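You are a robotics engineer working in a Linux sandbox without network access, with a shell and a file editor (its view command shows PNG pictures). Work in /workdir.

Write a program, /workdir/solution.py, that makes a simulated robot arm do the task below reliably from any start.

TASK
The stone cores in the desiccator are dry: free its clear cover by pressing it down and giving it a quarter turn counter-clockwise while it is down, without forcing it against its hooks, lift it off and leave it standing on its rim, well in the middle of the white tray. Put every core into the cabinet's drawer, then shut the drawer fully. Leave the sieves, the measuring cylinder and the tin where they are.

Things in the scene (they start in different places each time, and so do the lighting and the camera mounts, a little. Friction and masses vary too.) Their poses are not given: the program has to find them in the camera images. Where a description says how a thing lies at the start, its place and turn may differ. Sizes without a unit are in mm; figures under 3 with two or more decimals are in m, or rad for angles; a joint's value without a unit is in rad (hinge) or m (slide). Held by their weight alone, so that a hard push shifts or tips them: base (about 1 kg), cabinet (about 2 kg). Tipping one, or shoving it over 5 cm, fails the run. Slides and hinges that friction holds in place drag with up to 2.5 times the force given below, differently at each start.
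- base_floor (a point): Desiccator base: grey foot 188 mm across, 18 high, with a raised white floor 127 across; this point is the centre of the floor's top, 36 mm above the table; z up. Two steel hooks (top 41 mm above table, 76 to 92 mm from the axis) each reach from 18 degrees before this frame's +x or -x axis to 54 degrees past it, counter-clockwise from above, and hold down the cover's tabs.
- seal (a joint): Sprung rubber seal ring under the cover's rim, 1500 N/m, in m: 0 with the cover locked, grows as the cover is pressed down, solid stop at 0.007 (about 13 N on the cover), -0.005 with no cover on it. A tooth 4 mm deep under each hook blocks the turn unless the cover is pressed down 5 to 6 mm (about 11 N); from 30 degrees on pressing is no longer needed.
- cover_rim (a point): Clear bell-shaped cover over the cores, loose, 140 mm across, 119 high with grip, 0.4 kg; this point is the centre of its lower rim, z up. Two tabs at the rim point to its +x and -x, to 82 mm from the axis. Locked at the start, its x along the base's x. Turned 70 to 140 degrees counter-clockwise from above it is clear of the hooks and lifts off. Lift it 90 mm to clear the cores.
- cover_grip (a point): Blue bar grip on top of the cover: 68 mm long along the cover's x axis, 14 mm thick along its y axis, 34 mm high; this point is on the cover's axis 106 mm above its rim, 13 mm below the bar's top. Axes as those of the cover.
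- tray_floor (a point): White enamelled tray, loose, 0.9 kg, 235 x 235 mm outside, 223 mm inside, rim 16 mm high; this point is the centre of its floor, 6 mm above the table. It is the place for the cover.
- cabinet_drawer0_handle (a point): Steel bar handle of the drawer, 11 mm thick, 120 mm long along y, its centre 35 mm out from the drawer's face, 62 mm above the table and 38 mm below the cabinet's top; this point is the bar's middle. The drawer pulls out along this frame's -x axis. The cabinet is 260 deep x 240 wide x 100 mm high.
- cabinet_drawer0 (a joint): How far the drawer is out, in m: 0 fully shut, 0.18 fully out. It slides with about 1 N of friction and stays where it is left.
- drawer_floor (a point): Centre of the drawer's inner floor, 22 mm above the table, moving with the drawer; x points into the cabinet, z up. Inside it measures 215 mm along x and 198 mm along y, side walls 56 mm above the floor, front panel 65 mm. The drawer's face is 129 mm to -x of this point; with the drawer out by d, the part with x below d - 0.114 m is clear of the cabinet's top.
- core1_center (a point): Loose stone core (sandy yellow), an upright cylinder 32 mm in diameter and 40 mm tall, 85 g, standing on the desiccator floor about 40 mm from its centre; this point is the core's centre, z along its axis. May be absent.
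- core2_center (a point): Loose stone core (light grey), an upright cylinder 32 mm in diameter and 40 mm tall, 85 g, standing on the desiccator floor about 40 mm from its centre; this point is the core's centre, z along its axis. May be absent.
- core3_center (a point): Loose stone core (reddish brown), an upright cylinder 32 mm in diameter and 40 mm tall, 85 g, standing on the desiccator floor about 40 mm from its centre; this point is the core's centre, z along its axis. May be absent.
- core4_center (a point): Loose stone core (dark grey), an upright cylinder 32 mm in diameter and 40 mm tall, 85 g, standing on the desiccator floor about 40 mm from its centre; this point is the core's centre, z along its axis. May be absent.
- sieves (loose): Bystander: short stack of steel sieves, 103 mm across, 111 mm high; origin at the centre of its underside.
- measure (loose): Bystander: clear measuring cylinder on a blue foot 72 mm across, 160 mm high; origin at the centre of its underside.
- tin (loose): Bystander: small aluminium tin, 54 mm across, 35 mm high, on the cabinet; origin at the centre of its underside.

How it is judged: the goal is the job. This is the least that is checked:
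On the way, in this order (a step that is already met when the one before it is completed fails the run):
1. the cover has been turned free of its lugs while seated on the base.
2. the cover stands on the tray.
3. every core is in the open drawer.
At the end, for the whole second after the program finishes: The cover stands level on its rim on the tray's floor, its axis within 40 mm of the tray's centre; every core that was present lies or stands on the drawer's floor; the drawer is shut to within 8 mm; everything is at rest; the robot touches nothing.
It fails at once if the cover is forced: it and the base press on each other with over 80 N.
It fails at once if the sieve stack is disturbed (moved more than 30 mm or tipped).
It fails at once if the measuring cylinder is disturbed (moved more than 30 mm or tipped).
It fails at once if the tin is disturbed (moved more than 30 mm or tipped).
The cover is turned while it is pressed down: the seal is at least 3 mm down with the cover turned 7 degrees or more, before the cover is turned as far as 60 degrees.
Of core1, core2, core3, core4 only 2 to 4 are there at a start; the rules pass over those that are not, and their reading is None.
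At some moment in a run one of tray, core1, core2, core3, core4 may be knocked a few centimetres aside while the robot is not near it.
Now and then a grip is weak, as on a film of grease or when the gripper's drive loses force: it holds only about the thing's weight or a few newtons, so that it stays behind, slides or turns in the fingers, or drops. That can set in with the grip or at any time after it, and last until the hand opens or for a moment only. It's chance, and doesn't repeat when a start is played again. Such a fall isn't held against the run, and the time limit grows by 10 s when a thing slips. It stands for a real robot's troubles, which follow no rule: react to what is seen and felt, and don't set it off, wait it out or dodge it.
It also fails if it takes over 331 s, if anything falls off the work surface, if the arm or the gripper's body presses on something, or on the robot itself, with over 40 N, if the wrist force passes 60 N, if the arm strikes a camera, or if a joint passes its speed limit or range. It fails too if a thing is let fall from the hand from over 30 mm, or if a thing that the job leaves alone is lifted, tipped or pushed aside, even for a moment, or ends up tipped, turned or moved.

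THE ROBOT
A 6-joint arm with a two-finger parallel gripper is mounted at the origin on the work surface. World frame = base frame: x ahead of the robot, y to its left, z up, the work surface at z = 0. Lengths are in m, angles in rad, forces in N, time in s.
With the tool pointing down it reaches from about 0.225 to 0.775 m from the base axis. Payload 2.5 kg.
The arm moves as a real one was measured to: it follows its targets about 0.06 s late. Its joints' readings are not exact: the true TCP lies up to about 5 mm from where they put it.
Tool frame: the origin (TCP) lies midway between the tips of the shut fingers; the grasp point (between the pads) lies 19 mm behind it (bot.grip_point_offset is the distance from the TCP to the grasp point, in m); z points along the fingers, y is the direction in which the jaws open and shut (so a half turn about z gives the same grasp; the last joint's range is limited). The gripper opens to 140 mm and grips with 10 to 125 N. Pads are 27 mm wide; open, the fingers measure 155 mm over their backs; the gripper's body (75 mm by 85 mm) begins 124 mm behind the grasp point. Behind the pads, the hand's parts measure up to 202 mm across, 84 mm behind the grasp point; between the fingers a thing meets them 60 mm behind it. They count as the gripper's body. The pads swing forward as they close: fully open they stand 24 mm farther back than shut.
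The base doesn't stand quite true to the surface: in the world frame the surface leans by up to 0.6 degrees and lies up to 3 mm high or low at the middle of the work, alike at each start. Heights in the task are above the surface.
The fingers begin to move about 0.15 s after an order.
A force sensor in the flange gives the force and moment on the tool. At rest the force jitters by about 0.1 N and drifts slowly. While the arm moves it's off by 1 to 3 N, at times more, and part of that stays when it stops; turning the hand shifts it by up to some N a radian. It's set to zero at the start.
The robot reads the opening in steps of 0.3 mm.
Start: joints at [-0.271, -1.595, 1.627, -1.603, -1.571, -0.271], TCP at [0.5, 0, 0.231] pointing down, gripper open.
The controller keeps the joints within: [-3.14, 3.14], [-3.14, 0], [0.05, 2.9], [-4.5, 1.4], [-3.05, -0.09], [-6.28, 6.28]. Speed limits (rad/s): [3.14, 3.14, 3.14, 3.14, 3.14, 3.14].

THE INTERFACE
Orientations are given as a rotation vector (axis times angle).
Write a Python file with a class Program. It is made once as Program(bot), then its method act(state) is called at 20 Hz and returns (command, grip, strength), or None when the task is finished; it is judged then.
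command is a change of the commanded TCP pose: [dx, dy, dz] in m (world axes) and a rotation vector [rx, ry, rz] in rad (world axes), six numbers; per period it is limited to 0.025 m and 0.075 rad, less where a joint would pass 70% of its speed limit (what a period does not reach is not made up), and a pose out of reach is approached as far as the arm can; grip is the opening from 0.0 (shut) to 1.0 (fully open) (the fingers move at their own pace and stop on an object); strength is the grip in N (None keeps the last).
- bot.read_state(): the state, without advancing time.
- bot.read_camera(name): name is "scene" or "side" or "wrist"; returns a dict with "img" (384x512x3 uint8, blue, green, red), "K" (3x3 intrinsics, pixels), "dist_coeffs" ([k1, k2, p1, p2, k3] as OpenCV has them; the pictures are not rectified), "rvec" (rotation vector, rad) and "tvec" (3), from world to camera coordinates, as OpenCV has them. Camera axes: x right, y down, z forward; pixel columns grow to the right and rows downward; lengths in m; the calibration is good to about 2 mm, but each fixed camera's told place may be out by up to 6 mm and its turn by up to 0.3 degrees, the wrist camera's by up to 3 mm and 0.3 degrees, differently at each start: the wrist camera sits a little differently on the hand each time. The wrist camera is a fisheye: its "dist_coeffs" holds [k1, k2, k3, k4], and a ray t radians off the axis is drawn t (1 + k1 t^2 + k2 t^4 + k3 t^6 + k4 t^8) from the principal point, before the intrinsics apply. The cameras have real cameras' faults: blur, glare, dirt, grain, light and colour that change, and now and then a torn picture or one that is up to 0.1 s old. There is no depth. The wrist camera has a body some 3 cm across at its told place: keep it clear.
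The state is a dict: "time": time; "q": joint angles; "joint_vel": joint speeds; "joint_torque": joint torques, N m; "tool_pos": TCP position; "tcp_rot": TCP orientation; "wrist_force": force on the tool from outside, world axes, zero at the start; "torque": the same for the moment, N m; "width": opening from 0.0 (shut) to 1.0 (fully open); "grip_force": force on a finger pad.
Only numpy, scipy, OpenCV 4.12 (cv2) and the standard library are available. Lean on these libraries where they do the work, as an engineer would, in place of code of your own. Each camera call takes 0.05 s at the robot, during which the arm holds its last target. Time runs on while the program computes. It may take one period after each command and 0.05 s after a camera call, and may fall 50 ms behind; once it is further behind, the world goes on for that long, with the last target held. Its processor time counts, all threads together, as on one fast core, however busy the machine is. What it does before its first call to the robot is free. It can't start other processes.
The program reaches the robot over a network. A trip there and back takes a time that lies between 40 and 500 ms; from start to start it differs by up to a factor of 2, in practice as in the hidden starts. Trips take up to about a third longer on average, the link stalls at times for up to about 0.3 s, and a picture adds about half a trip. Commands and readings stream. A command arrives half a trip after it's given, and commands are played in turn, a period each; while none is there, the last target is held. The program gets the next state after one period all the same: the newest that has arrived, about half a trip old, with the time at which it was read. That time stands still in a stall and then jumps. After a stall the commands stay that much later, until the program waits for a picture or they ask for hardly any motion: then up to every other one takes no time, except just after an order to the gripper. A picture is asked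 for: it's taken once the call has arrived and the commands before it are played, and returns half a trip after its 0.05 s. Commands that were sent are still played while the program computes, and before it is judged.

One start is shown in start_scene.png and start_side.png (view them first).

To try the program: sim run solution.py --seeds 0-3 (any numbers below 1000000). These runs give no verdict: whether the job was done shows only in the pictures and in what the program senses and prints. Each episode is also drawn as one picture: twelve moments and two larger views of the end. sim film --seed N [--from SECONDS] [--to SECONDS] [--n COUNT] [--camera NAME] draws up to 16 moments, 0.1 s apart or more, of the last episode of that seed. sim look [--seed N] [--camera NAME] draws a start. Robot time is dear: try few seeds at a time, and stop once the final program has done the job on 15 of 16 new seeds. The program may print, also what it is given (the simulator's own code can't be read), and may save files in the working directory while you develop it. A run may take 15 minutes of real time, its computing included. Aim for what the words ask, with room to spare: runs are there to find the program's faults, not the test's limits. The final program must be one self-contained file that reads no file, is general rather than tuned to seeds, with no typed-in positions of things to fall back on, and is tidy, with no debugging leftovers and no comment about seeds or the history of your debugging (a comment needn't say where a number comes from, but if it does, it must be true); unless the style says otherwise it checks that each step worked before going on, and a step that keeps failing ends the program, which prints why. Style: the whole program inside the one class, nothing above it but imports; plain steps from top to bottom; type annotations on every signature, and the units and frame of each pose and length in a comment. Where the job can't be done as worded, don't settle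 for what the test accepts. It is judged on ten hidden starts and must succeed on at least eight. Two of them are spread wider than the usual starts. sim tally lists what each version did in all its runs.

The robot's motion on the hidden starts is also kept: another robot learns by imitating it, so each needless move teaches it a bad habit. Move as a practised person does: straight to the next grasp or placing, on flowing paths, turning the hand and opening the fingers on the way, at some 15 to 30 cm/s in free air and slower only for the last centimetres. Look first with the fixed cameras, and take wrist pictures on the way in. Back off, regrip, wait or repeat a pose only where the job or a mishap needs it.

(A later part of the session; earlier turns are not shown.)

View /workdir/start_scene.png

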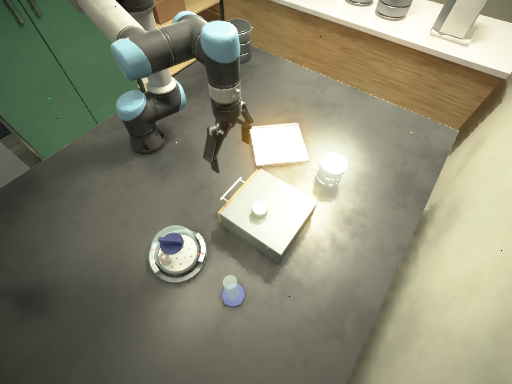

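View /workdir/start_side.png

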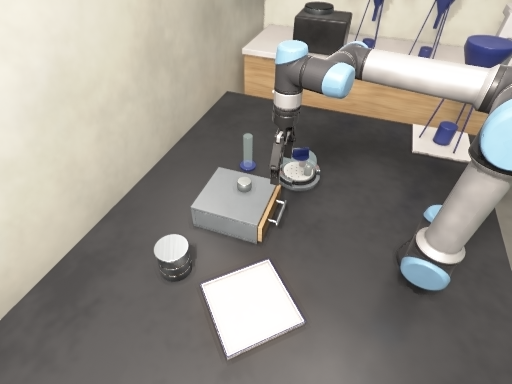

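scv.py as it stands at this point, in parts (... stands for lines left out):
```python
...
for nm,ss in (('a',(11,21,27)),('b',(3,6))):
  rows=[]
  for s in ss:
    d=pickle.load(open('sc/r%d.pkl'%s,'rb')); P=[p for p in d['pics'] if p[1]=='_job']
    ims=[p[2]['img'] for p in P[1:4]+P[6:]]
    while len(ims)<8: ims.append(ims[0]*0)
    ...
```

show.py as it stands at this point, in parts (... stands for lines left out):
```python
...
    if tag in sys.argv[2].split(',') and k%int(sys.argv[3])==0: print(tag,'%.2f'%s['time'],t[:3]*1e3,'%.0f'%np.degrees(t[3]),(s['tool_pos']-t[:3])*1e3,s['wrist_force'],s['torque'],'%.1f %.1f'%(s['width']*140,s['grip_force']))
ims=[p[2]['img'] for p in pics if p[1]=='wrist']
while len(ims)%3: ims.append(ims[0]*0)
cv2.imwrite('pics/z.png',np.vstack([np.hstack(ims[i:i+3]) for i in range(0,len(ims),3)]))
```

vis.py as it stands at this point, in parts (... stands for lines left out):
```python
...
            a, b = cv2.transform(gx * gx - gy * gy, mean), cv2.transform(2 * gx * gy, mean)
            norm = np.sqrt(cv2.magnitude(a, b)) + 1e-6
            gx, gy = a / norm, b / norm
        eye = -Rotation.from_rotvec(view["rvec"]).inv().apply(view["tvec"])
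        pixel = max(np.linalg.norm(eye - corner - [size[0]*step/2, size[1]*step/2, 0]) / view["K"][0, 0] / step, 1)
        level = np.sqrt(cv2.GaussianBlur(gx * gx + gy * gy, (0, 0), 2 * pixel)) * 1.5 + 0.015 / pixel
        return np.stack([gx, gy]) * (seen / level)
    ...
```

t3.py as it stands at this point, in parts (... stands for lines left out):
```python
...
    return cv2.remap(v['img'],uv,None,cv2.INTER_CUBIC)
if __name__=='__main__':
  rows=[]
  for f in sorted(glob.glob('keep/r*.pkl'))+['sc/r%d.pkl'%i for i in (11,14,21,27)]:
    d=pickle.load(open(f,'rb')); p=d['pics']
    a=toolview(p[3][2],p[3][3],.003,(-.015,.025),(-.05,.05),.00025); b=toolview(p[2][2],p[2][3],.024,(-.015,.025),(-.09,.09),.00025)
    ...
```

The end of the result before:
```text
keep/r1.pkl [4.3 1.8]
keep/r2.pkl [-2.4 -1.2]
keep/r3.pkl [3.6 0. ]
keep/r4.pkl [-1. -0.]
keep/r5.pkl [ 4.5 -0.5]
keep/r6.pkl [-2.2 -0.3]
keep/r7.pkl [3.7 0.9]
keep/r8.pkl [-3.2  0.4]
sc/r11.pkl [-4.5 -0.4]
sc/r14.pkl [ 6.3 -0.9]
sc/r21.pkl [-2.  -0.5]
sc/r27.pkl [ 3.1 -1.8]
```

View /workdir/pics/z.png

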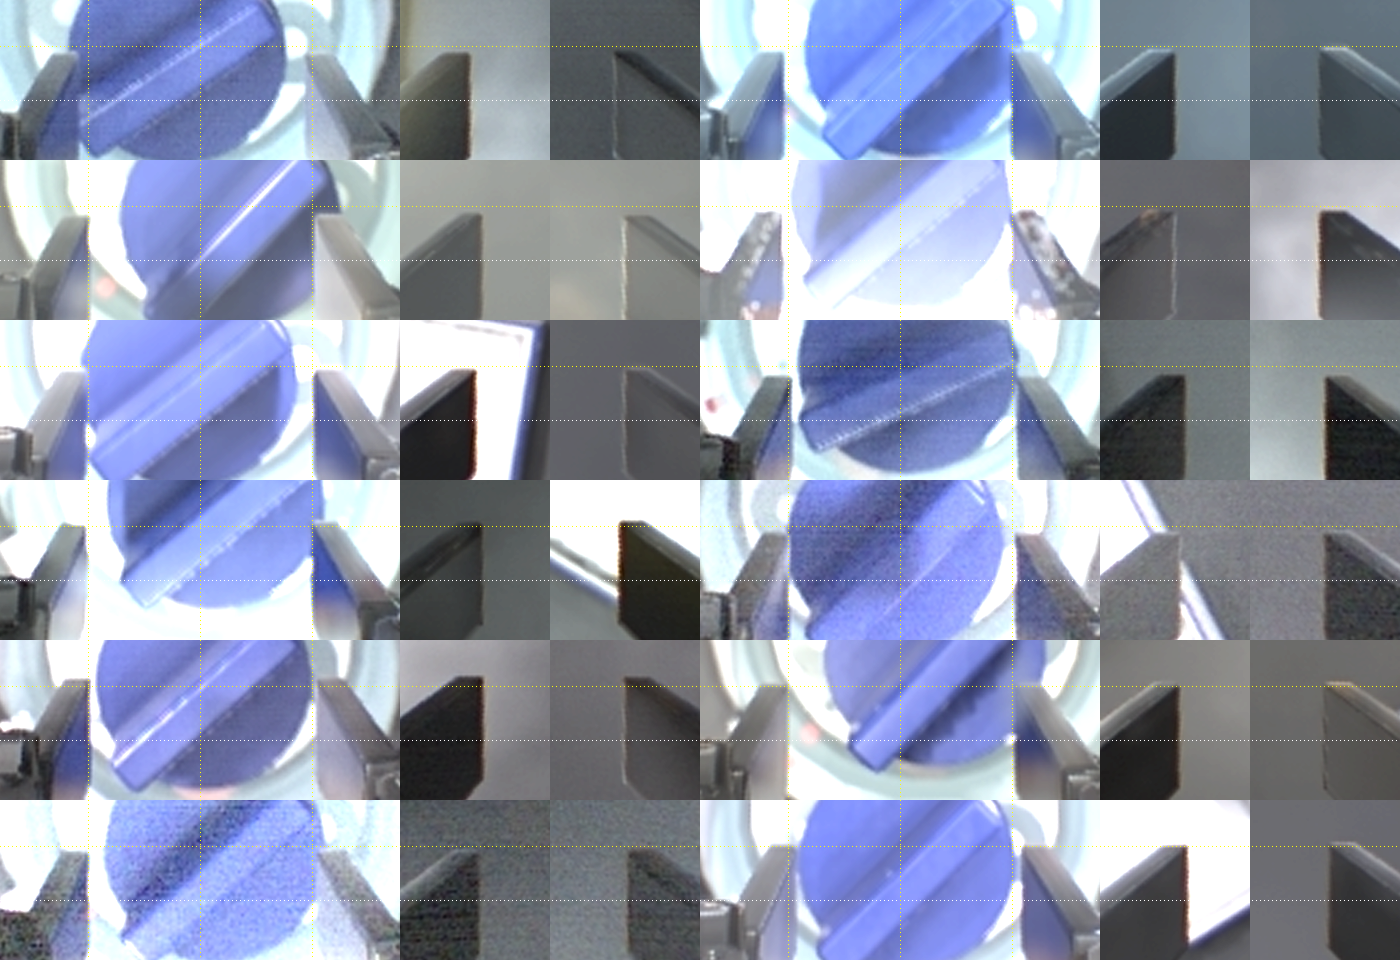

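```bash
cd /workdir; cat > t4.py <<'E'
from t3 import *; exec(open('vis.py').read().split('def prep')[0])
v0=V()
def energy(v,corner,step,size):
    im,seen=v0._top_view(v,corner,step,size)
    im=cv2.GaussianBlur(im,(0,0),1.0)
    return im,seen
rows=[]
for s in (11,21,27,3,6):
    d=pickle.load(open('sc/r%d.pkl'%s,'rb')); J=[p for p in d['pics'] if p[1]=='_job']
    row=[]
    for k in (0,1):
        corner=np.array([.1,-.75,.02]); step=.004; size=(190,375)
        out=[]
        for v in (prep(J[1+k][2]),prep(d['pics'][k][2])):
            im,seen=v0._top_view(v,corner,step,size); out.append(im)
        diff=out[0]-out[1]
        dog=cv2.GaussianBlur(diff,(0,0),1.5)-cv2.GaussianBlur(diff,(0,0),5)
        E=cv2.GaussianBlur((dog**2).sum(2),(0,0),3)
        R_=np.sqrt(E/np.median(E[seen]))
        a=np.clip((np.exp(out[0])-15)*1.3,0,255).astype(np.uint8)
        row+=[a[::-1,::-1],cv2.applyColorMap(np.clip(R_*seen*20,0,255).astype(np.uint8),cv2.COLORMAP_TURBO)[::-1,::-1]]
    rows.append(np.hstack(row))
cv2.imwrite('pics/z.png',cv2.resize(np.vstack(rows),None,fx=1.35,fy=1.35))
E
python3 t4.py
```

View /workdir/pics/z.png

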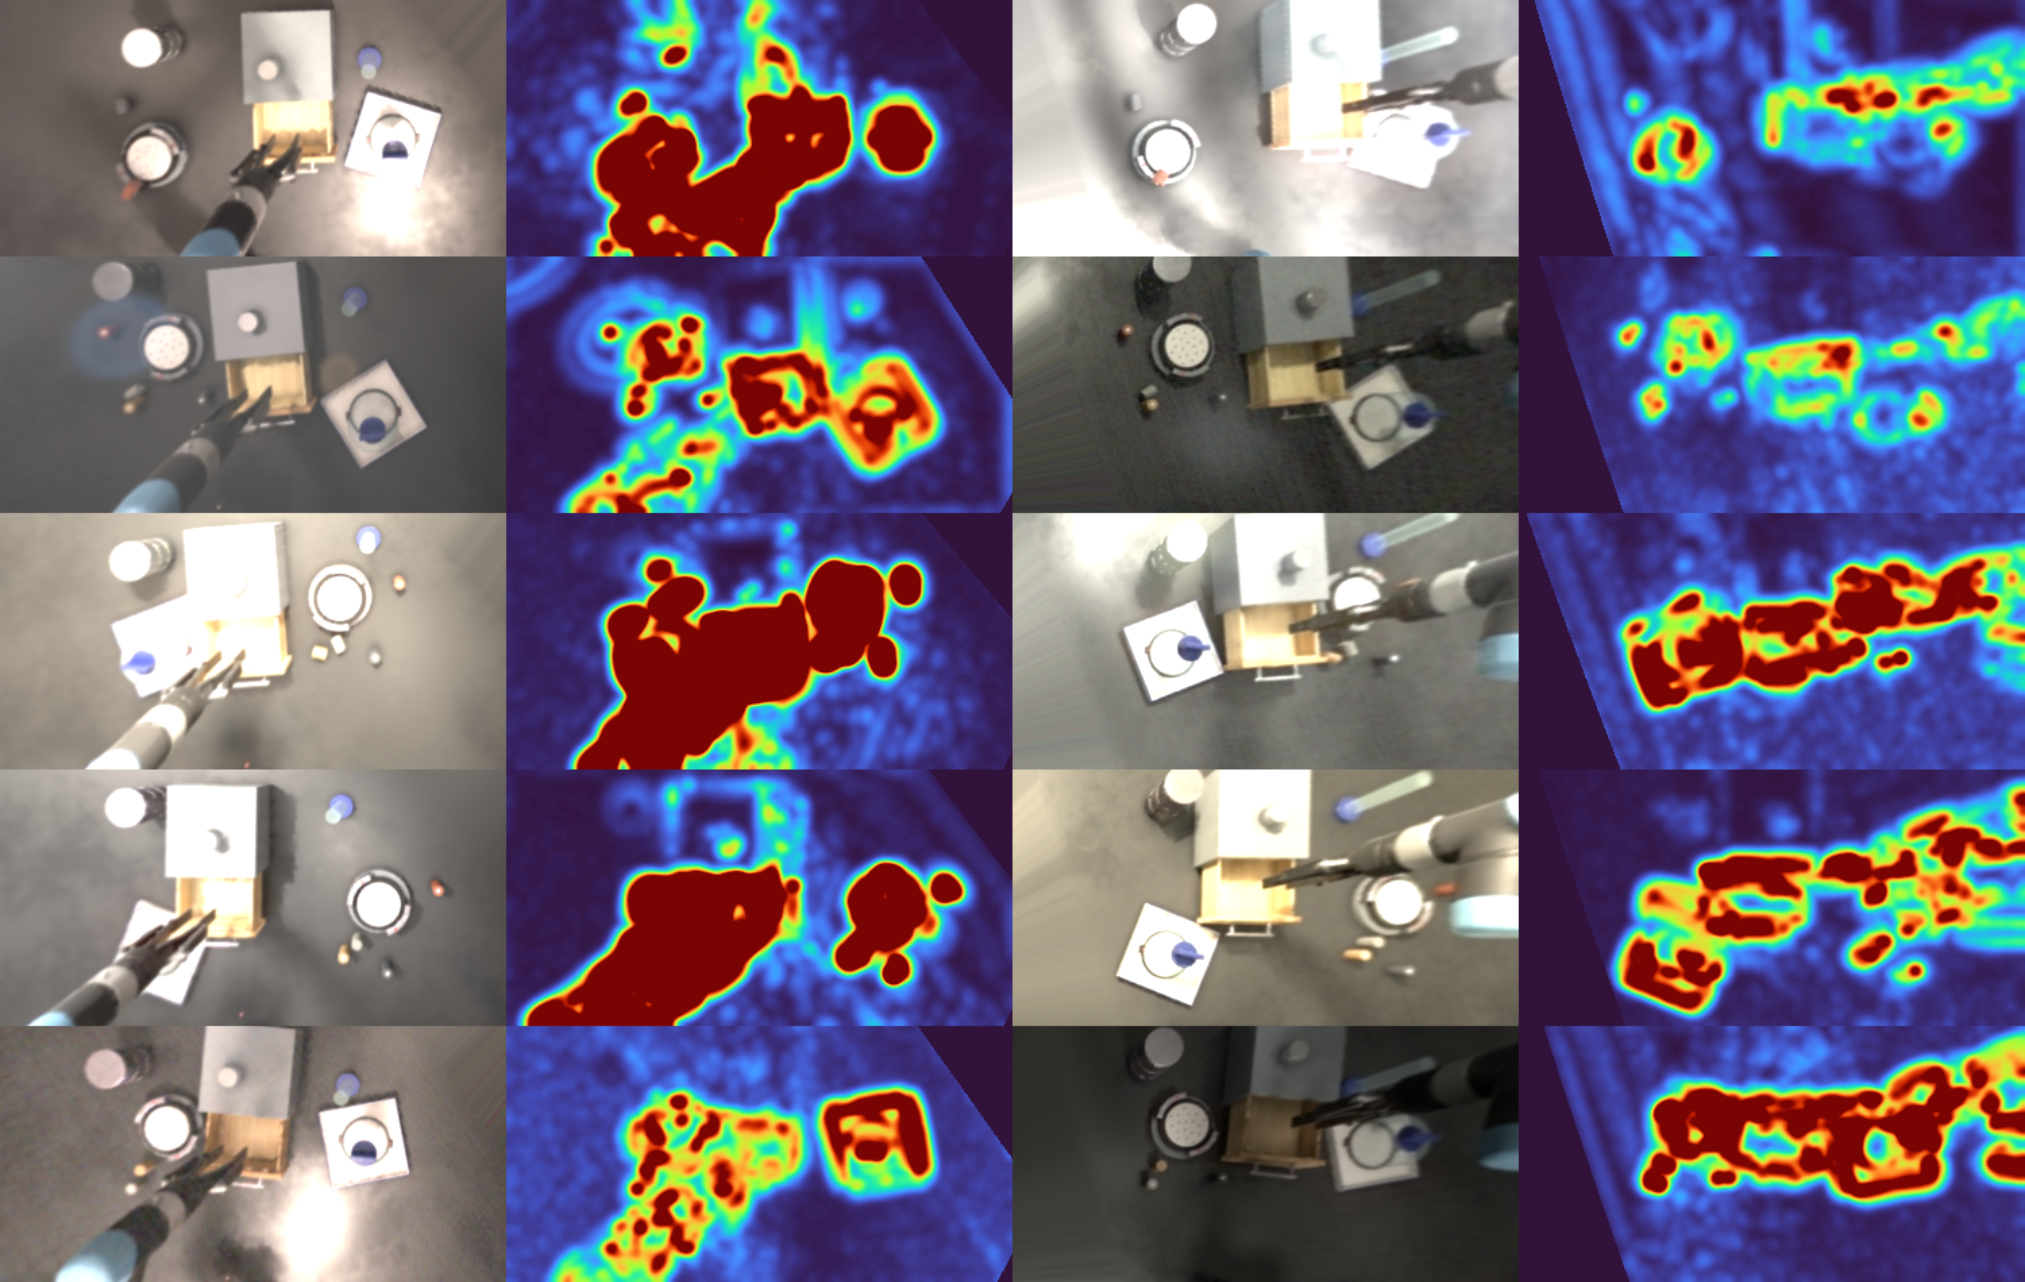

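```bash
cd /workdir; python3 - <<'E'
from ed import edit
t=open('solution.py').read()
a=t.index("    def _see_handle"); b=t.index("    def _grip_model")
t=t[:a]+'''    def _see_handle(self, view: View) -> np.ndarray | None:
        """Refines the cabinet's pose. Returns the handle's, at z = 0, or None if it is not clearly seen."""
        front = [(0.087, "wood", self._box(0.0155, 0.235, 16)[:32] + [0.0428, 0, 0]),
                 (0.087, "wood", self._box(0.0155, 0.235, 3)[6:] + [0.0428, 0, 0]),
                 (self.HANDLE, "bright", self._sides(0.009, 0.11, 10))]
        level = [0, 0, self._surface(self.cabinet), 0]
        handle, _ = self._find([view], front, self._in_cabinet(-0.13, 0.0) + level, 0.11, 0.003,
                               self.cabinet[3] + np.radians(np.arange(-4, 4.1, 2)))
        handle, score = self._find([view], front, handle, 0.006, 0.0005, handle[3] + np.radians(np.arange(-2, 2.1, 0.25)))
        if score < 0.3:
            return None
        # The top's front edge lies on the drawer's axis, near where it was last seen, and not in front of the shut panel.
        ahead = max(self._local(handle, self.cabinet[:2])[0] - 0.004, -self.SHUT_HANDLE + 0.008)
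        inward = np.array([np.cos(handle[3]), np.sin(handle[3]), 0, 0])
        edge = [(0.1, "any", self._sides(0.0, 0.22, 24)[:24])]
        front_edge, _ = self._find([view], edge, handle + ahead * inward, 0.01, 0.001, [handle[3]])
        self.cabinet = (handle + self._local(handle, front_edge[:2])[0] * inward) * [1, 1, 0, 1]
        return handle * [1, 1, 0, 1]

    def _see_cores(self, view: View, around: np.ndarray, span: float) -> list[Core]:
        """The cores within `span` of the pose `around` that the wrist picture shows ahead of the fingers."""
        step = 0.00125
        top = (0.04, "any", self._circle(self.CORE_RADIUS, 24))
        shapes = [("upright", [top, (0.04, "bright", self._circle(0.006, 12))], [0.0]), ("inverted", [top], [0.0]),
                  ("lying", [(self.CORE_RADIUS, "any", self._box(0.04, 0.031, 5))], np.radians(np.arange(0, 180, 10)))]
        points = self._grid(around, span, step)
        support = self._support(points)
        support[self._local(self.pose, points)[..., 0] < 0.0] = np.nan
        found = []
        for height in np.unique(support[~np.isnan(support)]):
            centre = np.r_[around[:2], height + self._surface(around)]
            image, _ = self._top_view(view, np.r_[points[0, 0], centre[2] + 0.03], step, support.shape)
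            fine = np.linalg.norm(image - cv2.GaussianBlur(image, (0, 0), 2), axis=2)
            busy = cv2.blur(fine, (13, 13))  # a core's side and foot are plain
            for name, model, yaws in shapes:
                scores = self._match([view], model, centre, span, step, yaws)
                best = (scores.max(axis=0) + (0.15 if name == "upright" else -BUSY * busy)) * (support == height)
                for i, j in np.argwhere((best == maximum_filter(best, 15)) & (best > THR)):
                    found.append((self.Core(np.r_[points[i, j], centre[2], yaws[scores[:, i, j].argmax()]], name), best[i, j]))
        cores = []
        for core, sc in sorted(found, key=self._score, reverse=True):
            if all(np.linalg.norm(core.pose[:2] - other.pose[:2]) > 0.028 for other in cores):
                cores.append(core); SC.append(sc)
        return cores

    def _support(self, points: np.ndarray) -> np.ndarray:
        """Height above the work surface on which a core at the world x, y `points` would rest; NaN where none can."""
        in_cabinet, in_tray = self._local(self.cabinet, points), np.abs(self._local(self.tray, points)).max(axis=-1)
        x, y = in_cabinet[..., 0], np.abs(in_cabinet[..., 1])
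        taken = (x > -0.025 - self.PULL) & (x < 0.27) & (y < 0.11 + 0.02 * (x > -0.01))
        taken |= (x > -0.068 - self.PULL) & (x < 0) & (y < 0.07)
        for post in [*self.posts, [*self.cover[:2], 0.07]]:
            taken |= np.linalg.norm(points - post[:2], axis=-1) < post[2] + 0.02
        return np.select([(x > 0.016 - self.PULL) & (x < 0.0) & (y < 0.088), taken,
                          np.linalg.norm(points - self.base[:2], axis=-1) < 0.098, in_tray < 0.115],
                         [self.DRAWER_FLOOR, np.nan, self.FLOOR, self.TRAY_FLOOR], 0.0)

    def _see_strays(self, views: list[View]) -> list[np.ndarray]:
        """Poses, likeliest first, of core-sized spots on the open table that the start pictures lack."""
        step = 0.004
        points = self._grid(np.array([0.45, 0.0]), (0.36, 0.76), step)
        ratios = []
        for view, start in zip(views, self.start_views):
            now, clear = self._spots(view, points, step)
            ratios.append(np.where(clear, np.maximum(now - self._spots(start, points, step)[0], 0), np.nan))
        ratios = np.ma.masked_invalid(ratios).mean(axis=0).filled(0.0)
        radius = np.linalg.norm(points, axis=-1)
        ratios *= (radius > 0.22) & (radius < 0.8)
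        cells = np.argwhere((ratios == maximum_filter(ratios, 11)) & (ratios > STHR))
        return [np.r_[points[i, j], 0, ratios[i,j]] for i, j in cells[np.argsort(-ratios[tuple(cells.T)])]]

    def _spots(self, view: View, points: np.ndarray, step: float) -> tuple[np.ndarray, np.ndarray]:
        """How far each grid point of a fixed picture stands out as a small spot, and where the table is in clear view."""
        level = 0.02  # m, height of a core's middle
        image, clear = self._top_view(view, np.r_[points[0, 0], level], step, points.shape[:2])
        eye = -Rotation.from_rotvec(view["rvec"]).inv().apply(view["tvec"])
        hidden = np.uint8(~clear)
        for solid in view["solids"]:
            shade = eye[:2] + (solid[:, :2] - eye[:2]) * (eye[2] - level) / (eye[2] - solid[:, 2:])
            cv2.fillConvexPoly(hidden, cv2.convexHull(np.int32((shade - points[0, 0])[:, ::-1] / step)), 1)
        weight = np.float32(1 - cv2.dilate(hidden, np.ones((5, 5))))[..., None]
        background = cv2.GaussianBlur(image * weight, (0, 0), 8) / (cv2.GaussianBlur(weight, (0, 0), 8)[..., None] + 1e-6)
        smooth = cv2.GaussianBlur((image - background) * weight, (0, 0), 2.3)
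        xx, yy, xy = (cv2.Sobel(smooth, -1, *order, scale=1 / 4) for order in ((2, 0), (0, 2), (1, 1)))
        spots = np.maximum(np.abs(xx + yy) - np.hypot(xx - yy, 2 * xy), 0).mean(axis=2)  # curved both ways, unlike an edge
        clear = weight[..., 0] > 0
        return spots / (np.percentile(spots[clear], 97) + FLO), clear

    def _solids(self) -> list[np.ndarray]:
        """World points whose convex hulls enclose the arm and the known things."""
        tcp, origin = self.pose, np.zeros(4)
        upper_arm = [self._prism(place, self._circle(0.17, 8), tcp[2] + 0.27, 0.7) for place in (tcp, origin)]
        return [np.vstack(upper_arm), self._prism(tcp, self._circle(0.08, 8), tcp[2], tcp[2] + 0.4),
                self._prism(origin, self._circle(0.2, 8), 0.0, 0.7),
                self._prism(self.cabinet, self._box(0.44, 0.24, 12) + [0.045, 0, 0], 0.0, 0.1),
                self._prism(self._in_cabinet(self.SHUT_HANDLE - self.PULL, 0.0), self._box(0.02, 0.13, 4), 0.05, 0.07),
                self._prism(self.base, self._circle(0.096, 16), 0.0, 0.04),
                self._prism(self.tray, self._box(0.24, 0.24, 12), 0.0, 0.016),
                self._prism(self.cover, self._circle(0.07, 12), 0.0, self.cover[2] + 0.03),
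                *[self._prism(np.r_[post[:2], 0, 0], self._circle(post[2] + 0.005, 12), 0.0, post[3]) for post in self.posts]]

    def _prism(self, pose: np.ndarray, outline: np.ndarray, low: float, high: float) -> np.ndarray:
        """World points of the outline, placed at the x, y and yaw of `pose`, at two heights."""
        xy = pose[:2] + self._local(np.array([0, 0, 0, -pose[3]]), outline[:, :2])
        return np.vstack([np.c_[xy, np.full(len(xy), z)] for z in (low, high)])

'''+t[b:]
open('solution.py','w').write(t)
edit([
("from typing import Any\n","from typing import Any, NamedTuple\n"),
("from scipy.spatial","from scipy.ndimage import maximum_filter\nfrom scipy.spatial"),
("    PERIOD = 0.05",'''    class Core(NamedTuple):
        pose: np.ndarray  # world pose of the point under its middle; the yaw is that of a lying core's axis
        posture: str  # "upright", "inverted" or "lying"

    PERIOD = 0.05'''),
('''    def _edges(self, view: View, cue: str, corner: np.ndarray, step: float, size: np.ndarray) -> np.ndarray:
        """Contrast-normalised edge vectors on a level grid that starts at the world point `corner`.

        Rows run along x and columns along y. For the cue "any" the vectors' angles are doubled,
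        so that an edge counts alike whichever side is the brighter.
        """
''','''    @staticmethod
    def _grid(centre: np.ndarray, span: float | tuple[float, float], step: float) -> np.ndarray:
        """World x, y of a grid that reaches `span` each way from `centre`; rows run along x and columns along y."""
        rows, columns = np.round(np.broadcast_to(span, 2) / step).astype(int)
        return centre[:2] + np.moveaxis(np.mgrid[-rows:rows + 1, -columns:columns + 1], 0, -1) * step

    @staticmethod
    def _top_view(view: View, corner: np.ndarray, step: float, size: Sequence[int]) -> tuple[np.ndarray, np.ndarray]:
        """The log picture on a level grid that starts at the world point `corner`, and which cells it covers."""
'''),
('''        image = cv2.remap(view["log"], u, v, cv2.INTER_LINEAR, borderMode=cv2.BORDER_REPLICATE)
''','''        rows, columns = view["log"].shape[:2]
        return (cv2.remap(view["log"], u, v, cv2.INTER_LINEAR, borderMode=cv2.BORDER_REPLICATE),
                (u > 1) & (u < columns - 2) & (v > 1) & (v < rows - 2))

    def _edges(self, view: View, cue: str, corner: np.ndarray, step: float, size: np.ndarray) -> np.ndarray:
        """Contrast-normalised edge vectors of the top view.

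        For the cue "any" their angles are doubled, so that an edge counts alike whichever side is the brighter.
        """
        image, covered = self._top_view(view, corner, step, size)
'''),
("np.linalg.norm(to_camera @ [size[1] / 2, size[0] / 2, 1])",'np.linalg.norm(corner + np.r_[size * step / 2, 0] - view["eye"])'),
('''        rows, columns = view["log"].shape[:2]
        return np.stack([gx, gy]) * ((u > 1) & (u < columns - 2) & (v > 1) & (v < rows - 2)) / contrast''','''        return np.stack([gx, gy]) * covered / contrast'''),
('''0.7) + 15)
''','''0.7) + 15)
        view["eye"] = -Rotation.from_rotvec(view["rvec"]).inv().apply(view["tvec"])  # m, world
'''),
('''        eye = -Rotation.from_rotvec(view["rvec"]).inv().apply(view["tvec"])
        hidden''','''        eye = view["eye"]
        hidden'''),
("""np.array([[*measure[:2], 0.02], [*sieves[:2], 0.052]])  # tall bystanders: world x, y and radius""","""np.array([[*measure[:2], 0.036, 0.16], [*sieves[:2], 0.052, 0.111]])  # tall bystanders: world x, y, radius, height"""),
])
E
cat > t5.py <<'E'
from util import *; import glob,sys,time,solution
from solution import Program
solution.SC=[]; solution.BUSY=float(sys.argv[1]); solution.THR=.3; solution.STHR=1.5; solution.FLO=.0005
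class B:
    def read_state(s): return dict(tool_pos=np.zeros(3),tcp_rot=[np.pi,0,0])
    def read_camera(s,n): return s.q.pop(0)
def setup(d):
    b=B(); P=Program(b); b.q=[p[2] for p in d['pics'][:3]]; P.pose=d['pics'][0][3]; P._survey()
    b.q=[p[2] for p in d['pics'][:2]]; P.start_views=[P._picture('') for _ in range(2)]
    for v in P.start_views: v['solids']=P._solids()
    P.touches=d['touches']
    for f in d['finds']:
        if f[1]=='_look_at_cores': P.base=f[3]
        if f[1]=='_carry_cover': P.cover=f[3]
        if f[1]=='_see_tray': P.tray=f[3]
    def pic(p): b.q=[p[2]]; P.pose=p[3]; return P._picture('')
    return P,pic
if __name__=='__main__':
  ims=[]
  for f in ['sc/r%d.pkl'%i for i in (11,21,27,3,6)]+sorted(glob.glob('keep/r*.pkl')):
    d=pickle.load(open(f,'rb')); P,pic=setup(d); print(f,'out %.1f'%(1e3*(P.SHUT_HANDLE-P._local(P.cabinet,P.handle[:2])[0])),end=' ')
    J=[p for p in d['pics'] if p[1]=='_job']
    for p in d['pics']:
        if p[1]=='_look_at_drawer':
            c=P.cabinet; h=P._see_handle(pic(p)); print('end',None if h is None else '%.1f %s'%(1e3*(P.SHUT_HANDLE-P._local(P.cabinet,h[:2])[0]),((P.cabinet-c)*[1e3,1e3,0,57]).round(1)),end=' '); break
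    print()
    if J:
        vs=[pic(p) for p in J[1:3]]
        for v in vs: v['solids']=P._solids()
        print('  strays',[(round(c[0],2),round(c[1],2),round(c[3],1)) for c in np.array(P._see_strays(vs)).tolist()])
    for p in d['pics']:
        if p[1] in('_look_at_cores','_store_core') or (p[1]=='_job' and p[0]=='wrist' and p[3][2]<.2):
            v=pic(p); solution.SC.clear(); c=P.base if p[1]=='_look_at_cores' else P._in_cabinet(-.07,0) if p[1]=='_store_core' else p[3]+[.06,0,0,0]
            t=time.process_time(); cs=P._see_cores(v,c,.125); t=time.process_time()-t
            print('  ',p[1][:6],' '.join('%s%.2f'%(c.posture[0],s) for c,s in zip(cs,solution.SC)),'%.0fms'%(t*1e3))
            im=v['img'].copy()
            for c,s in zip(cs,solution.SC):
                u=proj(v,c.pose[:3]+[0,0,.016 if c.posture=='lying' else .04]).astype(int); cv2.circle(im,tuple(u.tolist()),2,(0,0,255),-1); cv2.putText(im,'%s%.0f'%(c.posture[0],s*100),tuple((u+[8,-8]).tolist()),0,.5,(0,255,0))
            if J: ims.append(im[:260,56:456])
  while len(ims)%5: ims.append(ims[0]*0)
  cv2.imwrite('pics/z.png',np.vstack([np.hstack(ims[i:i+5]) for i in range(0,len(ims),5)]))
E
python3 t5.py 4
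```

View /workdir/pics/z.png

```text
sc/r11.pkl out 1.8 
  strays [(0.47, 0.02, 5.3), (0.54, 0.38, 3.9), (0.55, 0.35, 3.5), (0.09, 0.21, 2.4), (0.17, 0.28, 2.3), (0.24, 0.38, 2.0), (0.36, 0.41, 1.7), (0.09, -0.25, 1.7), (0.18, 0.38, 1.6), (0.12, 0.3, 1.5)]
   _look_ u0.99 u0.40 u0.39 u0.39 u0.38 u0.38 u0.37 u0.36 u0.35 u0.35 u0.35 u0.33 u0.32 u0.32 u0.32 u0.31 u0.30 48ms
   _job u0.38 u0.37 u0.36 u0.36 u0.34 u0.34 u0.30 44ms
   _job u0.40 u0.39 u0.38 u0.38 u0.38 u0.37 u0.37 u0.36 u0.36 u0.36 u0.36 u0.35 u0.35 u0.33 u0.33 u0.32 u0.31 u0.31 45ms
sc/r21.pkl out -2.0 
  strays [(0.42, 0.34, 16.1), (0.63, 0.44, 14.0), (0.44, 0.36, 13.8), (0.44, 0.12, 11.0), (0.64, 0.4, 8.5), (0.57, -0.22, 4.6), (0.43, 0.16, 3.9), (0.55, -0.39, 3.4), (0.46, -0.22, 3.0), (0.53, -0.32, 2.4), (0.54, 0.13, 2.2), (0.38, -0.03, 2.2), (0.49, 0.2, 2.2), (0.56, -0.26, 2.1), (0.47, 0.26, 1.9), (0.58, 0.1, 1.9), (0.37, 0.04, 1.5)]
   _look_ u0.98 u0.91 u0.84 u0.73 u0.42 u0.40 u0.40 u0.40 u0.39 u0.36 u0.36 u0.35 u0.34 u0.33 u0.33 u0.32 u0.30 45ms
   _job u0.40 u0.39 u0.39 u0.36 u0.36 u0.35 u0.34 u0.33 l0.33 u0.30 u0.30 42ms
   _job u1.00 l0.52 u0.40 u0.35 u0.35 u0.35 u0.31 u0.31 42ms
   _job u1.00 u0.42 u0.40 u0.36 u0.35 u0.35 u0.33 u0.31 u0.31 u0.30 u0.30 u0.30 60ms
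   _job u1.02 u0.48 u0.34 u0.32 u0.32 u0.32 u0.31 u0.31 44ms
   _job u0.45 u0.41 u0.40 u0.37 u0.37 u0.36 u0.36 u0.35 u0.34 u0.34 u0.34 u0.33 u0.32 u0.32 u0.32 u0.31 46ms
sc/r27.pkl out 8.7 
  strays [(0.65, -0.44, 30.9), (0.43, -0.36, 29.2), (0.44, -0.21, 22.5), (0.46, -0.26, 21.3), (0.31, 0.33, 18.6), (0.52, 0.41, 7.5), (0.48, -0.22, 7.1), (0.47, -0.37, 3.9), (0.34, 0.16, 3.3), (0.34, -0.08, 2.2), (0.36, -0.12, 2.0)]
   _look_ u0.94 u0.88 u0.83 u0.77 u0.41 u0.40 u0.39 u0.38 u0.37 u0.36 u0.35 u0.34 u0.34 u0.34 u0.33 u0.32 u0.30 53ms
   _job u0.40 u0.34 u0.33 u0.33 u0.33 u0.30 50ms
   _job u0.93 l0.57 u0.42 i0.38 u0.34 u0.34 u0.32 u0.32 u0.30 u0.30 53ms
   _job l0.53 u0.46 u0.40 u0.37 u0.34 u0.34 u0.34 u0.33 u0.32 u0.32 72ms
   _job u1.09 u0.46 u0.35 u0.32 u0.31 49ms
   _job u0.39 u0.39 u0.36 u0.36 u0.35 u0.35 u0.33 u0.33 u0.32 u0.32 u0.32 u0.30 48ms
sc/r3.pkl out 7.1 
  strays [(0.5, -0.55, 31.0), (0.25, -0.4, 27.6), (0.3, -0.27, 26.9), (0.33, -0.31, 22.0), (0.17, 0.22, 13.9), (0.33, -0.34, 10.9), (0.26, 0.42, 10.2), (0.3, -0.3, 6.0), (0.51, -0.1, 5.8), (0.49, -0.58, 5.4), (0.35, -0.28, 4.4), (0.21, 0.18, 4.1), (0.17, 0.26, 2.7), (0.19, 0.3, 2.6), (0.22, 0.21, 2.5), (0.45, -0.5, 2.4), (0.32, 0.1, 1.9), (0.24, 0.3, 1.8), (0.22, 0.39, 1.8), (0.33, -0.0, 1.7), (0.44, -0.09, 1.7), (0.76, -0.12, 1.6), (0.57, -0.12, 1.6), (0.25, -0.44, 1.6), (0.6, -0.12, 1.6), (0.47, -0.08, 1.5)]
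   _look_ u0.95 u0.89 u0.76 u0.74 u0.44 u0.41 u0.40 u0.39 u0.39 u0.39 u0.37 u0.36 u0.35 u0.34 u0.32 u0.31 52ms
   _job l0.40 l0.38 u0.37 u0.35 u0.35 l0.33 u0.33 u0.31 u0.31 55ms
   _job u0.95 u0.39 u0.35 u0.33 u0.32 u0.32 u0.32 u0.32 u0.30 59ms
   _job u1.04 u0.90 i0.86 u0.41 l0.40 u0.38 u0.35 72ms
   _job u1.09 u0.38 u0.37 u0.32 u0.31 58ms
   _job u0.42 u0.37 u0.37 u0.35 u0.35 u0.33 u0.33 u0.33 u0.33 u0.32 u0.32 u0.32 u0.31 u0.30 62ms
sc/r6.pkl out 0.3 
  strays [(0.39, 0.33, 18.5), (0.41, 0.12, 16.1), (0.59, -0.21, 15.4), (0.45, 0.3, 14.7), (0.41, 0.16, 10.4), (0.66, -0.42, 5.1), (0.45, 0.36, 4.6), (0.47, 0.15, 4.5), (0.41, 0.09, 2.9), (0.38, -0.22, 2.9), (0.66, 0.3, 2.0), (0.41, -0.24, 1.8), (0.64, -0.35, 1.8), (0.49, -0.23, 1.6), (0.45, -0.21, 1.6), (0.74, -0.3, 1.6), (0.66, -0.38, 1.6)]
   _look_ u1.05 u0.73 u0.52 u0.41 u0.38 u0.38 u0.38 u0.37 u0.36 u0.36 u0.35 u0.35 u0.35 u0.34 u0.34 u0.33 u0.33 u0.32 u0.32 u0.32 l0.32 u0.31 u0.31 u0.30 u0.30 60ms
   _job u0.40 u0.39 u0.35 u0.34 u0.34 u0.34 u0.34 u0.33 u0.32 u0.32 u0.31 u0.30 u0.30 u0.30 57ms
   _job u0.97 i0.77 u0.44 u0.36 u0.36 u0.34 u0.33 u0.33 u0.32 u0.32 u0.31 u0.31 u0.31 u0.30 60ms
   _job u0.99 u0.44 u0.42 u0.39 u0.36 u0.35 u0.34 u0.34 u0.34 u0.34 u0.33 u0.32 u0.32 u0.32 u0.32 u0.32 u0.31 u0.31 u0.31 u0.30 85ms
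   _job u0.42 u0.40 u0.38 u0.37 u0.36 u0.35 u0.35 u0.35 u0.34 u0.34 u0.34 u0.34 u0.33 u0.33 u0.33 u0.32 u0.32 u0.32 u0.31 u0.31 u0.30 u0.30 60ms
keep/r1.pkl out 2.9 end -2.3 [ 6.2 -0.6 -0.   0. ] 
   _look_ u0.87 u0.86 u0.85 u0.40 u0.40 u0.39 u0.37 u0.37 u0.36 u0.36 u0.35 u0.34 u0.33 u0.33 46ms
   _store u0.42 u0.40 l0.38 u0.38 l0.35 u0.35 u0.34 u0.34 u0.33 u0.33 u0.33 u0.31 u0.31 u0.30 43ms
   _look_ u0.95 u0.91 u0.40 u0.37 u0.37 u0.36 u0.35 u0.35 u0.34 u0.32 u0.32 u0.32 u0.31 44ms
   _store l0.51 l0.42 l0.37 u0.36 l0.35 u0.34 u0.32 u0.31 u0.31 44ms
   _look_ u0.95 u0.39 u0.38 u0.37 u0.36 u0.36 u0.35 u0.35 u0.35 u0.32 u0.31 u0.31 u0.31 45ms
   _store u0.93 u0.84 u0.41 u0.39 u0.38 u0.37 u0.37 l0.36 u0.36 u0.34 l0.33 u0.33 u0.32 u0.32 u0.31 43ms
keep/r2.pkl out 2.9 end 0.2 [ 1.7  1.2 -0.   0. ] 
   _look_ u0.81 u0.80 u0.77 u0.45 u0.39 u0.37 u0.35 u0.34 u0.33 u0.33 u0.32 49ms
   _store l0.36 u0.33 u0.33 u0.33 u0.32 u0.31 u0.31 u0.31 42ms
   _look_ u0.86 u0.77 u0.38 u0.38 u0.35 u0.35 u0.34 u0.33 u0.32 u0.31 u0.31 u0.31 43ms
   _store u0.92 u0.40 u0.38 l0.37 u0.36 u0.35 u0.32 u0.32 u0.32 u0.30 u0.30 u0.30 42ms
   _look_ u0.81 u0.39 u0.38 u0.34 u0.34 u0.33 u0.33 u0.32 u0.31 42ms
   _store u0.86 u0.43 u0.38 l0.35 u0.33 u0.33 u0.32 u0.31 40ms
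keep/r3.pkl out 7.1 end 0.2 [ 0.7  0.2 -0.  -0.2] 
   _look_ u0.95 u0.89 u0.76 u0.74 u0.44 u0.41 u0.40 u0.39 u0.39 u0.39 u0.37 u0.36 u0.35 u0.34 u0.32 u0.31 44ms
   _store l0.50 l0.41 l0.38 l0.38 l0.36 u0.36 u0.36 u0.33 u0.31 41ms
   _look_ u0.96 u0.82 u0.61 u0.41 u0.40 u0.38 u0.37 u0.36 u0.34 u0.33 u0.33 u0.32 42ms
   _store u0.85 u0.38 l0.38 u0.37 u0.35 u0.35 u0.34 u0.32 u0.32 u0.32 u0.31 l0.31 u0.31 u0.30 u0.30 62ms
   _look_ u0.98 u0.62 u0.43 u0.41 u0.38 u0.38 u0.36 u0.35 u0.35 u0.34 u0.33 u0.32 u0.32 u0.31 43ms
   _store l0.49 u0.44 l0.39 l0.39 l0.38 u0.38 u0.37 u0.36 40ms
keep/r4.pkl out -0.1 end -0.9 [ 1.6  0.8 -0.   0.2] 
   _look_ u0.98 u0.91 u0.42 u0.38 u0.38 u0.37 u0.36 u0.36 u0.35 u0.35 u0.35 u0.33 u0.33 u0.31 46ms
   _store l0.48 u0.35 u0.32 u0.31 u0.30 l0.30 43ms
   _look_ u1.01 u0.40 u0.38 u0.37 u0.36 u0.35 u0.35 u0.34 u0.34 u0.33 u0.30 44ms
   _store u0.91 u0.40 u0.38 u0.35 l0.34 u0.34 u0.34 u0.33 u0.33 u0.30 61ms
keep/r5.pkl out 5.0 end -0.2 [-0.2  1.1 -0.  -0.5] 
   _look_ u1.06 u0.95 u0.42 u0.41 u0.39 u0.38 u0.38 u0.36 u0.36 u0.36 u0.36 u0.35 u0.34 u0.34 u0.34 u0.33 u0.31 46ms
   _store l0.40 l0.38 l0.37 u0.37 u0.32 l0.31 u0.31 u0.30 44ms
   _look_ u0.98 u0.43 u0.38 u0.37 u0.37 u0.36 u0.35 u0.35 u0.35 u0.35 u0.34 u0.34 u0.34 u0.33 u0.33 u0.32 u0.31 u0.31 u0.31 45ms
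   _store u0.85 l0.42 l0.41 l0.38 u0.37 u0.35 u0.34 u0.34 l0.34 u0.34 l0.33 l0.33 u0.32 u0.31 u0.31 44ms
keep/r6.pkl out 0.0 end -1.4 [ 1.  4. -0.  0.] 
   _look_ u1.03 u0.75 u0.48 u0.42 u0.39 u0.37 u0.36 u0.36 u0.36 u0.35 u0.35 u0.34 u0.33 u0.33 u0.33 u0.33 u0.32 u0.32 u0.31 u0.31 u0.31 u0.30 47ms
   _store u0.39 u0.38 u0.38 u0.34 l0.33 u0.33 u0.32 u0.32 u0.31 41ms
   _look_ u1.04 u0.72 u0.42 u0.42 u0.38 u0.37 u0.37 u0.37 u0.36 u0.35 u0.34 u0.34 u0.34 u0.34 u0.33 u0.33 u0.33 u0.33 u0.33 u0.32 u0.32 u0.32 u0.31 u0.31 u0.31 u0.31 u0.31 u0.31 u0.31 u0.31 50ms
   _store u0.86 u0.40 u0.37 u0.37 u0.37 u0.36 u0.36 u0.36 u0.36 u0.34 u0.32 u0.32 u0.32 u0.30 44ms
   _look_ u0.81 u0.41 u0.39 u0.37 u0.37 u0.36 u0.36 u0.36 u0.35 u0.35 u0.35 u0.35 u0.34 u0.34 u0.34 u0.33 u0.33 u0.33 u0.32 u0.32 u0.32 u0.32 u0.31 u0.31 u0.31 u0.30 44ms
   _store u0.85 u0.43 u0.37 u0.35 u0.34 u0.33 u0.32 41ms
keep/r7.pkl out 0.9 end -0.8 [ 0.8  1.6 -0.  -0.2] 
   _look_ u0.99 u0.93 u0.78 u0.55 u0.41 u0.41 u0.40 u0.40 u0.40 u0.35 u0.34 u0.34 u0.34 u0.33 u0.31 44ms
   _look_ u1.00 u0.94 u0.76 u0.74 u0.42 u0.41 u0.41 u0.39 u0.38 u0.36 u0.35 u0.35 u0.35 u0.33 u0.31 42ms
   _store u0.36 u0.35 u0.35 l0.34 u0.34 u0.33 u0.30 40ms
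   _look_ u1.01 u0.77 u0.41 u0.40 u0.39 u0.39 u0.36 u0.36 u0.35 u0.35 u0.35 u0.35 u0.33 u0.33 u0.32 u0.32 u0.31 41ms
   _store u0.79 u0.39 u0.35 u0.34 u0.34 u0.33 u0.33 u0.33 u0.32 u0.32 u0.31 41ms
   _look_ u0.77 u0.39 u0.37 u0.37 u0.37 u0.35 u0.34 u0.34 u0.33 u0.32 u0.32 u0.32 u0.31 u0.30 50ms
   _store u0.82 u0.44 u0.34 u0.34 u0.33 u0.32 l0.32 u0.32 44ms
keep/r8.pkl out -1.0 end -0.2 [ 8.5 -2.7 -0.   0.5] 
   _look_ u1.00 u0.86 u0.82 u0.46 u0.41 u0.40 u0.40 u0.40 u0.39 u0.36 u0.35 u0.34 u0.34 u0.34 u0.32 u0.32 u0.31 42ms
   _look_ u1.05 u0.92 u0.84 u0.71 u0.41 u0.39 u0.38 u0.37 u0.37 u0.36 u0.35 u0.34 u0.33 u0.32 u0.32 u0.32 u0.31 u0.31 44ms
   _store l0.39 l0.38 u0.34 u0.33 u0.31 41ms
   _look_ u1.08 u0.98 u0.82 u0.39 u0.39 u0.37 u0.36 u0.36 u0.35 u0.35 u0.35 u0.34 u0.33 u0.32 u0.32 u0.31 u0.30 u0.30 47ms
   _store u0.83 u0.41 l0.37 u0.37 u0.37 u0.36 u0.35 u0.33 u0.31 u0.31 u0.30 44ms
   _look_ u0.95 u0.41 u0.37 u0.37 u0.35 u0.35 u0.35 u0.35 u0.34 u0.34 u0.33 u0.30 43ms
   _store u0.81 l0.42 u0.38 l0.38 u0.35 u0.33 u0.31 41ms
   _look_ u0.96 u0.40 u0.40 u0.38 u0.36 u0.35 u0.35 u0.35 u0.35 u0.34 u0.34 u0.33 u0.33 u0.32 u0.32 u0.32 u0.30 43ms
   _store u0.89 u0.83 u0.79 u0.40 l0.38 u0.38 u0.37 u0.37 u0.37 u0.36 u0.35 u0.34 u0.31 41ms
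```

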